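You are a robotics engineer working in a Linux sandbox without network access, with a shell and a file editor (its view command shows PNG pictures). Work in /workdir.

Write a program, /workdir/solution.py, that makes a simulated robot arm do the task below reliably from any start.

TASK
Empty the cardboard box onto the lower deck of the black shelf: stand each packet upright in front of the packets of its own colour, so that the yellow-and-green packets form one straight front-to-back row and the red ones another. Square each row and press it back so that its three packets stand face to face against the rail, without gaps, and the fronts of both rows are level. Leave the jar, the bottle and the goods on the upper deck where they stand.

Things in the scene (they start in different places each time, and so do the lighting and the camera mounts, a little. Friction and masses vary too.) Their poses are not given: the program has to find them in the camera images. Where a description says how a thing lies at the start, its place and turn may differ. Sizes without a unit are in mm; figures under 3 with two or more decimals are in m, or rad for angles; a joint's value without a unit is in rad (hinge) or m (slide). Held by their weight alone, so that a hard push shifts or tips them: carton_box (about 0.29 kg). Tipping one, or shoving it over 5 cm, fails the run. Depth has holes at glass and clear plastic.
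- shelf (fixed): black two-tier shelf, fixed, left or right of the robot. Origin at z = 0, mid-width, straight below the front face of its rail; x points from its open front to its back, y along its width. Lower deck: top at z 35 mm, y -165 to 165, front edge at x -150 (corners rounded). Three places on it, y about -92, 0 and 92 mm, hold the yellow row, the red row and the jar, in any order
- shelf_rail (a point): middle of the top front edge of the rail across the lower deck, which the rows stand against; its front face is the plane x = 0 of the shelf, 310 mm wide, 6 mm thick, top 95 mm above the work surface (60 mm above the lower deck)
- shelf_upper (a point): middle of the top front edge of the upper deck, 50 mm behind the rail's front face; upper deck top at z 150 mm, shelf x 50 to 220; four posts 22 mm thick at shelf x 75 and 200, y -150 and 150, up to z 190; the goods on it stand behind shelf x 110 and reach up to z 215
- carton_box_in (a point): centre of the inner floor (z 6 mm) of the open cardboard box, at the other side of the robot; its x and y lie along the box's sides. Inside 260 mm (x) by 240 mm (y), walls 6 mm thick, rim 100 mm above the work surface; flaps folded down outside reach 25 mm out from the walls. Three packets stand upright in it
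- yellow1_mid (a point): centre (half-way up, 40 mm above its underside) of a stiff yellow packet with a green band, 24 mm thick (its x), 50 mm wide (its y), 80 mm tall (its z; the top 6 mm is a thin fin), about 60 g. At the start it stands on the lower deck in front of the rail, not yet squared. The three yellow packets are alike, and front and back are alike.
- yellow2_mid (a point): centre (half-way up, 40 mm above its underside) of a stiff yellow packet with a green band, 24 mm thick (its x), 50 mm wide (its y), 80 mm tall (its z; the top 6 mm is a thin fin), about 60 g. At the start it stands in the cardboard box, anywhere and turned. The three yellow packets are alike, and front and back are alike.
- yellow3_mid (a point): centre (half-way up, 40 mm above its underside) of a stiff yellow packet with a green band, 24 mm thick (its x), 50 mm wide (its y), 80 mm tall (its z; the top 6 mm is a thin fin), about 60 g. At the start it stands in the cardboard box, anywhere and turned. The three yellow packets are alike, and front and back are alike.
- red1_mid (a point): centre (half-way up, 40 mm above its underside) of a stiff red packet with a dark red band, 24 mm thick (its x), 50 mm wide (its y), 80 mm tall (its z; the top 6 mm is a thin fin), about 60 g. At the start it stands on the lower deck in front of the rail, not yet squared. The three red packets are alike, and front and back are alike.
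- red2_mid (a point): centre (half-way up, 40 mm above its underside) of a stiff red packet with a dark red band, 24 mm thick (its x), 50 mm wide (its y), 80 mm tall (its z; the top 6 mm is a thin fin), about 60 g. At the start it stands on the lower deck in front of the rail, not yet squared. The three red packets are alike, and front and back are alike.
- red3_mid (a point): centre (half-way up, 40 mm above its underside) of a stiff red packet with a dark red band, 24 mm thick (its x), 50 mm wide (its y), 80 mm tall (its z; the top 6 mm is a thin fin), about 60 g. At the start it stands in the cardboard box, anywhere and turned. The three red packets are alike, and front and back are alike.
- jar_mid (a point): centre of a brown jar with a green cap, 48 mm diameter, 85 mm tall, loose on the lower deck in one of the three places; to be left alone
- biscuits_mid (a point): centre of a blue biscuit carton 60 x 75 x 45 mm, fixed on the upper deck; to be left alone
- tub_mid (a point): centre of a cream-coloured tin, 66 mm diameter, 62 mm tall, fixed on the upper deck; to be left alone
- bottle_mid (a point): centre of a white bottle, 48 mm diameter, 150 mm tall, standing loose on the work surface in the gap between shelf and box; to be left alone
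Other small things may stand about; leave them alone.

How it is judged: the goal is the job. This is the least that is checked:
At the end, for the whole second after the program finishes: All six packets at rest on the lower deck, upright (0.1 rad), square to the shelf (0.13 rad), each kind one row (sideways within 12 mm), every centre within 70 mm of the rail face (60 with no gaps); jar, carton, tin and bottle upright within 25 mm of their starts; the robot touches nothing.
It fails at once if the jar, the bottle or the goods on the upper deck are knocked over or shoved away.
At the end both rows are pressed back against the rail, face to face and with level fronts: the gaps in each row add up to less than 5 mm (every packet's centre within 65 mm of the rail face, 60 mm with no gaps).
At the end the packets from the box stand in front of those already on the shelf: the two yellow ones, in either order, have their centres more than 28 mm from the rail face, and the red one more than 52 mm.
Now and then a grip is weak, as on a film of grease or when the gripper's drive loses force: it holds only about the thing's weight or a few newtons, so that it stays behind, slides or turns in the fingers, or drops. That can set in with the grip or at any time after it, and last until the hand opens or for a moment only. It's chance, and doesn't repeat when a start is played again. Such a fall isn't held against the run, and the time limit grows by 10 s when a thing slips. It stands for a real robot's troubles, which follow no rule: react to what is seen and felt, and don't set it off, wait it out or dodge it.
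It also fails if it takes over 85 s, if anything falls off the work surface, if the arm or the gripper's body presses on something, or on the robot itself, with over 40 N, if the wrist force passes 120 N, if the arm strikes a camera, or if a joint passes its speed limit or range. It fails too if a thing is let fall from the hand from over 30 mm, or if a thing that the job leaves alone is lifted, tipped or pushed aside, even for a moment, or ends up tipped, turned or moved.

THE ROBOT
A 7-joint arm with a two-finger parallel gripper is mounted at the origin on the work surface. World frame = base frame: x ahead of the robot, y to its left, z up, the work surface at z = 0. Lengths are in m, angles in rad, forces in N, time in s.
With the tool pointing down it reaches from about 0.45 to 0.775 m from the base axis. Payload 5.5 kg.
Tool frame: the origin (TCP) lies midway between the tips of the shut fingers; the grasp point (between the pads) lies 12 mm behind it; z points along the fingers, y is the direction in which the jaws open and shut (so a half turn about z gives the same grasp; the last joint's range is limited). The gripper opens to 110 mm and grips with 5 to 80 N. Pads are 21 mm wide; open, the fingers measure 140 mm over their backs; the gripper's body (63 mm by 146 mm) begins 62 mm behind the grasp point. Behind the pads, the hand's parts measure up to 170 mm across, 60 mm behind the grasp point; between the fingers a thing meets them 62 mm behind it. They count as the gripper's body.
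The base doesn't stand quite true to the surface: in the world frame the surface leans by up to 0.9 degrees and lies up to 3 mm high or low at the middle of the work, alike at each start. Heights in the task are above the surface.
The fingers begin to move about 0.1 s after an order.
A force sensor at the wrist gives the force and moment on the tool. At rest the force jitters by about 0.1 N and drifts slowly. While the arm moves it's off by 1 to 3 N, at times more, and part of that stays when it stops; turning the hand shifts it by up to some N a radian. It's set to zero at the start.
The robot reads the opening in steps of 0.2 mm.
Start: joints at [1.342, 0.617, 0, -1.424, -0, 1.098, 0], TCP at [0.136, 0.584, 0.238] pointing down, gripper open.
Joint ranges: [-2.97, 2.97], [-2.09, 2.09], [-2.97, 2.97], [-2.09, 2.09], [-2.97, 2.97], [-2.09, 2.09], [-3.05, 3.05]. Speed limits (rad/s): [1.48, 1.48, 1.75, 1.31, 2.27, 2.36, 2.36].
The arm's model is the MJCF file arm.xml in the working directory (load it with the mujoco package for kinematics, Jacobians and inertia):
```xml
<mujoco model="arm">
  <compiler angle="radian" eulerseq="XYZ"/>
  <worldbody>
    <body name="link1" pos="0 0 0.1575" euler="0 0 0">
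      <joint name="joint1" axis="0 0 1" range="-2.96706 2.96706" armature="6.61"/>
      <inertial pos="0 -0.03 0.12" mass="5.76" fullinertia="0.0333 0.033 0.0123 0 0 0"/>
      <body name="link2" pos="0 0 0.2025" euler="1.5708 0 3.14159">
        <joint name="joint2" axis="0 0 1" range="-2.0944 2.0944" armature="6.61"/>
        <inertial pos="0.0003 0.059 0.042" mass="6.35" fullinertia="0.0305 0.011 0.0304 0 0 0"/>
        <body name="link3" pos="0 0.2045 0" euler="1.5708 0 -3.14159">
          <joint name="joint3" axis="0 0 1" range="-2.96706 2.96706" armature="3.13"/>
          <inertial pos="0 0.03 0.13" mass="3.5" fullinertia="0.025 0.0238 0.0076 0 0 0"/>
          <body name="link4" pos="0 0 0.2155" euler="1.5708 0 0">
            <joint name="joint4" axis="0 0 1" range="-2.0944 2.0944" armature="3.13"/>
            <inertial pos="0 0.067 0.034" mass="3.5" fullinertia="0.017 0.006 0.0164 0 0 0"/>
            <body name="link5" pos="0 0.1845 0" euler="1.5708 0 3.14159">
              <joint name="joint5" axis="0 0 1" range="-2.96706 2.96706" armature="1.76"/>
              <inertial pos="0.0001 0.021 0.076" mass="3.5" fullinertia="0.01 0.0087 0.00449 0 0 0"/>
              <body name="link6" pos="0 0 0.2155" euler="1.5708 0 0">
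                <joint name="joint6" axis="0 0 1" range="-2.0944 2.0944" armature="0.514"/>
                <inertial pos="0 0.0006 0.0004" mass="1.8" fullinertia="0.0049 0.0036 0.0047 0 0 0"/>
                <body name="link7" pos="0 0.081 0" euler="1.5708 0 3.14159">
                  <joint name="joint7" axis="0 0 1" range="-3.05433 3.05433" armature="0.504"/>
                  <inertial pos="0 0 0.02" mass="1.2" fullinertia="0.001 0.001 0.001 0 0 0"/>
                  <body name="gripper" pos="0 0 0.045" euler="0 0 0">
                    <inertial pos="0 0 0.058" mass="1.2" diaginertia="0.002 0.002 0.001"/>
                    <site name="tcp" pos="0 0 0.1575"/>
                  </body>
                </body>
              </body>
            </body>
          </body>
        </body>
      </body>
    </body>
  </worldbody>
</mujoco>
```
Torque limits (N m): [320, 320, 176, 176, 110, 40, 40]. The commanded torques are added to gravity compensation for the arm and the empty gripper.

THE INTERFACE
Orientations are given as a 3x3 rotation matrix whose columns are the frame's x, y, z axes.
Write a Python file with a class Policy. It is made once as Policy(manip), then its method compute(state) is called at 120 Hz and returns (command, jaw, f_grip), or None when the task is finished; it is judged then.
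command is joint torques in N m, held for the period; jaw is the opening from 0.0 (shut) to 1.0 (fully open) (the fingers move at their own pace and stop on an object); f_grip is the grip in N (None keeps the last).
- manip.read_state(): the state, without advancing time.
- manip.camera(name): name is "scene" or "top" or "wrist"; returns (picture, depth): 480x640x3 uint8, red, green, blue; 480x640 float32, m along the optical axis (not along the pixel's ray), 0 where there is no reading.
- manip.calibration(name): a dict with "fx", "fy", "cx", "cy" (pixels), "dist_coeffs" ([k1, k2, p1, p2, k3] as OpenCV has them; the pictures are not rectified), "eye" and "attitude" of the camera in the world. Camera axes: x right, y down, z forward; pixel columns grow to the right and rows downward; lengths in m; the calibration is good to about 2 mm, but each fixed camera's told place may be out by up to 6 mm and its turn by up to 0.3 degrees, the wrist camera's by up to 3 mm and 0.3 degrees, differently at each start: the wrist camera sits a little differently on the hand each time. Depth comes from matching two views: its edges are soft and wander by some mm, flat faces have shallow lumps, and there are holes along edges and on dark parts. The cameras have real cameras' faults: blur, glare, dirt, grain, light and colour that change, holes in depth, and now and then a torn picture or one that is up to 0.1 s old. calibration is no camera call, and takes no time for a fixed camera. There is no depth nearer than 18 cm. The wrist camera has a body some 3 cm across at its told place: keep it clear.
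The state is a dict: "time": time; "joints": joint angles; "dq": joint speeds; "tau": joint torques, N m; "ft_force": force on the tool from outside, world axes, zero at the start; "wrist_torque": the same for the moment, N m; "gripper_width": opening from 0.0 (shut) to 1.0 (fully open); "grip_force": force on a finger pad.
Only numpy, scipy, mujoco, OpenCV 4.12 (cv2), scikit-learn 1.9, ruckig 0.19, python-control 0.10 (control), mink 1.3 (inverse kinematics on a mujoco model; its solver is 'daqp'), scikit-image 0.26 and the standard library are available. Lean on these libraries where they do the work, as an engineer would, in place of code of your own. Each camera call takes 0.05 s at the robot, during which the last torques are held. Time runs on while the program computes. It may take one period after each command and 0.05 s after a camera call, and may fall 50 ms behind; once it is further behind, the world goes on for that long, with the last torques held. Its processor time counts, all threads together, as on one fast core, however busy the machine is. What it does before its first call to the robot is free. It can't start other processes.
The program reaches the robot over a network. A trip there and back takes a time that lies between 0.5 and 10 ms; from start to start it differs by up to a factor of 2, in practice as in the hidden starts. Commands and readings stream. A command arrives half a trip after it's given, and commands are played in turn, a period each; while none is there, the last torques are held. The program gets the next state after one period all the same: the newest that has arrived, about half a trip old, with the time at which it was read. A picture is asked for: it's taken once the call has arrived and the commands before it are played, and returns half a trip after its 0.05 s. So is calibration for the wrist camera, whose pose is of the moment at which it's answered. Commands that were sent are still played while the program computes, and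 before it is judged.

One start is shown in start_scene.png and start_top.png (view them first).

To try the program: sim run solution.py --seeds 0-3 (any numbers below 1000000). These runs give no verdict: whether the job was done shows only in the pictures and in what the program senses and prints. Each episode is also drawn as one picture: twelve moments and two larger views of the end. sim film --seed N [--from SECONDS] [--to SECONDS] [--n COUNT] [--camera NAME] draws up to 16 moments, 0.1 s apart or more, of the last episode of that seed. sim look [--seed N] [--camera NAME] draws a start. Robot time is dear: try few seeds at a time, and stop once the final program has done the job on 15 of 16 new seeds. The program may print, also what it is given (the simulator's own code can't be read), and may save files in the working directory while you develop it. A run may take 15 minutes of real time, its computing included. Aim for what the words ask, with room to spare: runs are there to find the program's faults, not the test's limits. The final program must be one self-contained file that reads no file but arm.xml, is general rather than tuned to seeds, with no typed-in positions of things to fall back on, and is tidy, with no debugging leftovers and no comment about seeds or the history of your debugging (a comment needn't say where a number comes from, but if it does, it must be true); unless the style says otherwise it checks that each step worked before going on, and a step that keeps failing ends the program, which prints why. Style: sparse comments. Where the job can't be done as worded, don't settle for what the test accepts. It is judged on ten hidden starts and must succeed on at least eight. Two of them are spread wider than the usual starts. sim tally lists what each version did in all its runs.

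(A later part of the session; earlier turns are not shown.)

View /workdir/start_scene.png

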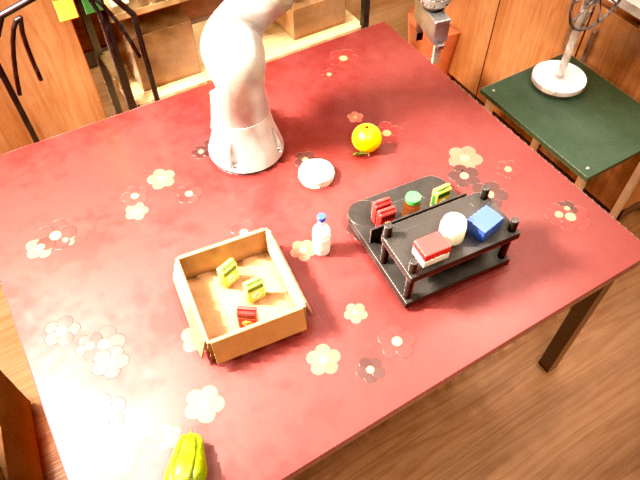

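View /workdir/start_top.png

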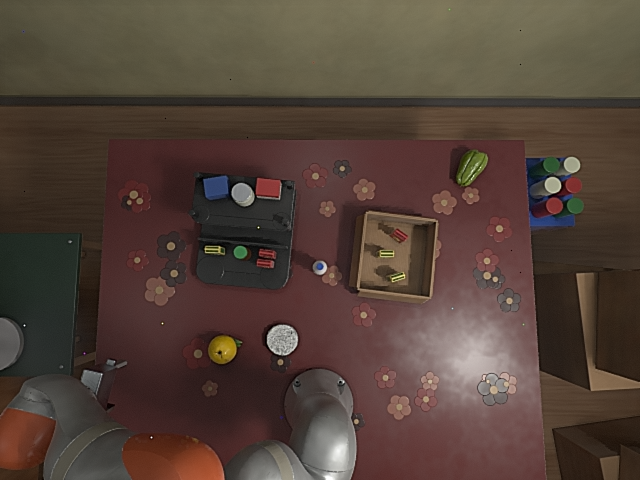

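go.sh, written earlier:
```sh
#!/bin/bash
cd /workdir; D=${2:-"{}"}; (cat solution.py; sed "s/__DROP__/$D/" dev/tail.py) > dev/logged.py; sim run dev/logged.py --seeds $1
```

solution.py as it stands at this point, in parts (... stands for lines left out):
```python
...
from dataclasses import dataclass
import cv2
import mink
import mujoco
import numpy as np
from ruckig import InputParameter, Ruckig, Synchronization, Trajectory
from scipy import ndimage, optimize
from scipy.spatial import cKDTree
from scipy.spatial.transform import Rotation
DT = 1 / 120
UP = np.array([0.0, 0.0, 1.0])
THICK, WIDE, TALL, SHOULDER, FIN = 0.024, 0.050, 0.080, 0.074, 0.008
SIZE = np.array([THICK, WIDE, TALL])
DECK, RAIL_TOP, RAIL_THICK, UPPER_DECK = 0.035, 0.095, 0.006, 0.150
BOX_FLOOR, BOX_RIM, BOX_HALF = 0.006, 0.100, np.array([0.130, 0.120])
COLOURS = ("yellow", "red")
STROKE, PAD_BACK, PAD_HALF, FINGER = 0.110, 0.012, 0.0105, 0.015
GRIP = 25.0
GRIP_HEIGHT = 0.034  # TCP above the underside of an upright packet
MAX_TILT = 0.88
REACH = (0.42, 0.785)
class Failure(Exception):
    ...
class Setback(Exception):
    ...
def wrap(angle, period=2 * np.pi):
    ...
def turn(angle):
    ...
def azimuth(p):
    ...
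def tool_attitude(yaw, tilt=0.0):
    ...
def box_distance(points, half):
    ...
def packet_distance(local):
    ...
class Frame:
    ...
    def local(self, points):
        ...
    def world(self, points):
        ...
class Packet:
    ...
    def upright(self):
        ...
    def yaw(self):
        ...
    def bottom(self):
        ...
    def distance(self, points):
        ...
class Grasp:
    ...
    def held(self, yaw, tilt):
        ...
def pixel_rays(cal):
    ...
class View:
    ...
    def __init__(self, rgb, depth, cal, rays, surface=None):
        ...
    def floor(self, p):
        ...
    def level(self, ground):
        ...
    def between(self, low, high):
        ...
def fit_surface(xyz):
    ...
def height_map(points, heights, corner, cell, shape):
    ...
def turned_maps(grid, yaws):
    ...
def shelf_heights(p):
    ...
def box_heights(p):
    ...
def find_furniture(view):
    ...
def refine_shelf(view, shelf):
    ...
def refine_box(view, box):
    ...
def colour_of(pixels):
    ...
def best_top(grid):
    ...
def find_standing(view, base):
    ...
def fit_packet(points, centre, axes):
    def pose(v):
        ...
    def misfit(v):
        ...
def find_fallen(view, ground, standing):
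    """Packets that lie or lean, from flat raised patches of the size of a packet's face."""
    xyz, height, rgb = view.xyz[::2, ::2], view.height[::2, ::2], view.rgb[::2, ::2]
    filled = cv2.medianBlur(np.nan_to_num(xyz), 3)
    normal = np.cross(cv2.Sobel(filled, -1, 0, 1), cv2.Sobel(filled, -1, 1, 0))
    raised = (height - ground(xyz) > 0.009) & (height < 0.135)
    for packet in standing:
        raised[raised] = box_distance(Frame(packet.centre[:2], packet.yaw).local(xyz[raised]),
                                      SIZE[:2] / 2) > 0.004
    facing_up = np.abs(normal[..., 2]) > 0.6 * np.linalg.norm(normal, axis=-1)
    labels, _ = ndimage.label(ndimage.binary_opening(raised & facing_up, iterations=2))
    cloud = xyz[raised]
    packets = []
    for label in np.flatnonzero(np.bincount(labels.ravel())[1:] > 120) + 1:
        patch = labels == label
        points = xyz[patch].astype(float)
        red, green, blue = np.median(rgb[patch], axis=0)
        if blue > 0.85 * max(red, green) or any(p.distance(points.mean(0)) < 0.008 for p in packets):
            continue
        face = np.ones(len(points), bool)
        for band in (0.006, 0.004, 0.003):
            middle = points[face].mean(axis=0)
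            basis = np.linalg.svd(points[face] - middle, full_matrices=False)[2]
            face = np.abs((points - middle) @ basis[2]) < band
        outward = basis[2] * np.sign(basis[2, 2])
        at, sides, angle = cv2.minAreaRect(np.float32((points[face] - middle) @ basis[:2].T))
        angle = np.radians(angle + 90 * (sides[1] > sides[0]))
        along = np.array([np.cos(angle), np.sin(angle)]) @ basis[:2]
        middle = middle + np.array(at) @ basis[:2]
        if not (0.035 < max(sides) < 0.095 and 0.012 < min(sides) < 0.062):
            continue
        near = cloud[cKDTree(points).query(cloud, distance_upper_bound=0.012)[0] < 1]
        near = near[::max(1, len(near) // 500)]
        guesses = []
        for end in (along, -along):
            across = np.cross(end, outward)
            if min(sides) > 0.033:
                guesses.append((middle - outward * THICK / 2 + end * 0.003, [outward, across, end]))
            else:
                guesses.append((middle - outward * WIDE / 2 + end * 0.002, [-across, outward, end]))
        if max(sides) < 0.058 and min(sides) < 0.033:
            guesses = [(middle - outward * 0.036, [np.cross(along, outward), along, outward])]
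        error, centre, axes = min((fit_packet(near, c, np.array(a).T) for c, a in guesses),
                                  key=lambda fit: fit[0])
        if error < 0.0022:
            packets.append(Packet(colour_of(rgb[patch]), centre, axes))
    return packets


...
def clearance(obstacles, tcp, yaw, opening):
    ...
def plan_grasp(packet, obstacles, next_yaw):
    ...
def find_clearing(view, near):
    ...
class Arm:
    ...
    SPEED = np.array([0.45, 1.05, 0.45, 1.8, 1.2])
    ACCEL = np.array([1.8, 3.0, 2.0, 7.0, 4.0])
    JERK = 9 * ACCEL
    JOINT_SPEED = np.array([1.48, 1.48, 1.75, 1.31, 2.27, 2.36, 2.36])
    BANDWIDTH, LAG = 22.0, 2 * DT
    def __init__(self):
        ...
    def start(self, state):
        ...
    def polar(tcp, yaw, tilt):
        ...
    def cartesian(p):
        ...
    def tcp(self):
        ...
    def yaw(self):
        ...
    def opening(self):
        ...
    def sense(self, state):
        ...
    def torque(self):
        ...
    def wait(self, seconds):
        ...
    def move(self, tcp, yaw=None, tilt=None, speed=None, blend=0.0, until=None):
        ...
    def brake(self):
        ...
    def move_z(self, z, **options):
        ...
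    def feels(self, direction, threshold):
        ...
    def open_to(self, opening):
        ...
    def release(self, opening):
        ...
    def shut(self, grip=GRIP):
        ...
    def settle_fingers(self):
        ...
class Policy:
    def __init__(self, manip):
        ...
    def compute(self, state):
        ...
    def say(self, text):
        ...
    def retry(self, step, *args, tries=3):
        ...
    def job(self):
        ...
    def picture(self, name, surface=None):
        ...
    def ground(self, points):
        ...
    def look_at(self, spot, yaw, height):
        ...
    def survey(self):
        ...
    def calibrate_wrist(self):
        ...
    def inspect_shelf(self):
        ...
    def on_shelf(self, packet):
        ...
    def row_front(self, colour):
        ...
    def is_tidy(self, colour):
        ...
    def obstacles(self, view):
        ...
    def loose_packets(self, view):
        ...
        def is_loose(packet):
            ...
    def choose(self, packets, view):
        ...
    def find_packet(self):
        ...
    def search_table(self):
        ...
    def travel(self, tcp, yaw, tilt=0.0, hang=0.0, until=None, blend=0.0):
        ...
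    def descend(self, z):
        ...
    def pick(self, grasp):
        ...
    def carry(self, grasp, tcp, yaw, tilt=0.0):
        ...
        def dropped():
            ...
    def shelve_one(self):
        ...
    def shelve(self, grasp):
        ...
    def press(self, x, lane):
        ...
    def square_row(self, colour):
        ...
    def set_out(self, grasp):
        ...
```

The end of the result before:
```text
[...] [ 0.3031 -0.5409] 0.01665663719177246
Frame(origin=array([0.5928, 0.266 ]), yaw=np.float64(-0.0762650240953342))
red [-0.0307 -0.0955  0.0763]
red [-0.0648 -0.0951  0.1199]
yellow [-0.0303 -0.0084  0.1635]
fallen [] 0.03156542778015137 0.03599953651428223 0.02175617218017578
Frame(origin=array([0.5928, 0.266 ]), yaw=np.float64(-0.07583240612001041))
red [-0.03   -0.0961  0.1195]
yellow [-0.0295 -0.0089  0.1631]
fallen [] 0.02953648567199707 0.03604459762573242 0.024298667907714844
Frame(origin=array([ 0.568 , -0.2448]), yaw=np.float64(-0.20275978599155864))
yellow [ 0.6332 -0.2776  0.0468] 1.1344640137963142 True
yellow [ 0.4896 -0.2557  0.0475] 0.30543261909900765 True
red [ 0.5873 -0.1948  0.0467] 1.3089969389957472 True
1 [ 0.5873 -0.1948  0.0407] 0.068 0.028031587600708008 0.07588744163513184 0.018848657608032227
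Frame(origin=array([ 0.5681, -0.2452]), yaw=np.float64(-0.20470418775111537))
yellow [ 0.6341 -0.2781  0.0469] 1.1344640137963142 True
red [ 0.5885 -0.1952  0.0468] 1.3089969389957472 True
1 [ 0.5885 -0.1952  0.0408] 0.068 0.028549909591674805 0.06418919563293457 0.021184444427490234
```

```bash
cd /workdir; python - <<'EOF'
s=open('solution.py').read()
s=s.replace("if not (0.035 < max(sides) < 0.095 and 0.012 < min(sides) < 0.062):","if not (max(0.035, 1.2 * min(sides)) < max(sides) < 0.095 and 0.012 < min(sides) < 0.062):")
open('solution.py','w').write(s)
EOF
dev/go.sh 0-1
```

```text
seed 0: ran (33.38 s, 0.88 s of it while the program computed)
  peaks (forces smoothed over 0.04 s; joint_speed as a share of its limit): {'wrist_N': 5.53, 'joint_speed': 0.76}
  printed:
      3.6 s     y (-29.1 0.0 0.16) | r (-30.7 0.3 0.07) (-64.7 -0.3 0.07)
     12.0 s  placed a red packet
     13.2 s     y (-28.9 0.3 0.16) | r (-11.5 0.1 -0.01) (-35.5 0.3 0.03) (-59.5 1.5 0.03)
     21.3 s  placed a yellow packet
     22.4 s     y (-10.9 0.2 -0.01) (-35.9 1.0 0.03) | r (-11.3 0.6 -0.01) (-36.3 -0.2 0.03) (-59.3 2.1 0.03)
     30.8 s  placed a yellow packet
     31.9 s     y (-10.6 0.4 -0.01) (-34.6 0.7 -0.01) (-59.6 2.0 -0.01) | r (-11.0 0.8 -0.01) (-36.0 0.1 0.03) (-60.0 1.4 -0.01)
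     31.9 s  done: both rows are straight and pressed against the rail
    data/r_592_-243.pkl shift [0.3 1.1]
seed 1: ran (43.43 s, 1.17 s of it while the program computed)
  peaks (forces smoothed over 0.04 s; joint_speed as a share of its limit): {'wrist_N': 6.79, 'joint_speed': 0.79}
  printed:
      4.4 s     y (-33.2 0.0 -0.04) | r (-24.0 -1.7 -0.08) (-60.7 1.7 0.05)
     11.9 s  placed a red packet
     13.0 s     y (-33.2 -0.1 -0.04) | r (-11.6 -0.0 -0.04) (-39.0 6.3 -0.21) (-64.1 3.5 -0.21)
     21.1 s  placed a yellow packet
     22.2 s     y (-11.3 0.9 0.01) (-35.3 0.8 0.01) | r (-12.2 0.2 -0.04) (-38.6 5.5 -0.21) (-64.4 3.7 -0.17)
     29.6 s  placed a yellow packet
     30.7 s     y (-11.2 0.4 0.01) (-35.3 1.3 0.01) (-60.3 1.2 0.01) | r (-11.9 0.1 -0.04) (-39.3 5.7 -0.21) (-64.1 3.7 -0.17)
     35.3 s  squared the red row
     36.4 s     y (-10.9 1.3 0.01) (-35.9 1.2 0.01) (-59.9 1.0 0.01) | r (-11.1 4.7 0.01) (-36.0 3.5 0.01) (-59.1 8.4 0.01)
     40.8 s  squared the red row
     41.9 s     y (-11.6 0.4 0.00) (-35.7 1.2 0.05) (-59.6 2.2 0.00) | r (-11.5 5.9 0.00) (-35.5 5.8 0.00) (-59.5 6.6 0.00)
     41.9 s  done: both rows are straight and pressed against the rail
    data/r_626_203.pkl shift [ 0.5 -1.2]
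seed 0 drawn, picture: /workdir/pics/film_4_0.png
seed 1 drawn, picture: /workdir/pics/film_4_1.png
2 run
```

View /workdir/pics/film_4_1.png

```bash
cd /workdir; cat > dev/plot.py <<'EOF'
import pickle,sys,numpy as np,cv2
import matplotlib; matplotlib.use('Agg'); import matplotlib.pyplot as P
L,sh=pickle.load(open(sys.argv[1],'rb'))
t0,t1=map(float,sys.argv[2:4]) if len(sys.argv)>2 else (0,200)
L=L[(L[:,0]>t0)&(L[:,0]<t1)];t=L[:,0]
f,a=P.subplots(5,figsize=(18,12),sharex=True)
a[0].plot(t,L[:,4:7]);a[1].plot(t,1e3*(L[:,1:4]-L[:,4:7]));a[2].plot(t,L[:,7:10]);a[3].plot(t,1e3*L[:,10],t,L[:,11]);a[4].plot(t,L[:,13:17])
for x in a:x.grid()
P.tight_layout();P.savefig('p.png',dpi=90)
def dv(x,a,b):
    o=cv2.applyColorMap(np.clip((x-a)/(b-a)*255,0,255).astype('u1'),cv2.COLORMAP_TURBO);o[x==0]=0;return o
T=[]
for s in sh:
    if t0<s['t']<t1:
        im=np.vstack([s['rgb'][...,::-1],dv(s['dep'],.15,.48) if s['name']=='wrist' else dv(s['dep'],1,1.4)]).copy();cv2.putText(im,'%.1f'%s['t'],(5,30),0,1,(255,255,0),2);T.append(im)
T=T[:12];n=min(len(T),4 if len(T)<9 else 6)
while len(T)%n:T.append(T[0]*0)
im=np.vstack([np.hstack(T[i:i+n]) for i in range(0,len(T),n)]);k=min(1,1900/im.shape[1]);cv2.imwrite('w.png',cv2.resize(im,None,fx=k,fy=k,interpolation=cv2.INTER_AREA))
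EOF
python dev/plot.py data/r_626_203.pkl 4 23
```

View /workdir/p.png

View /workdir/w.png

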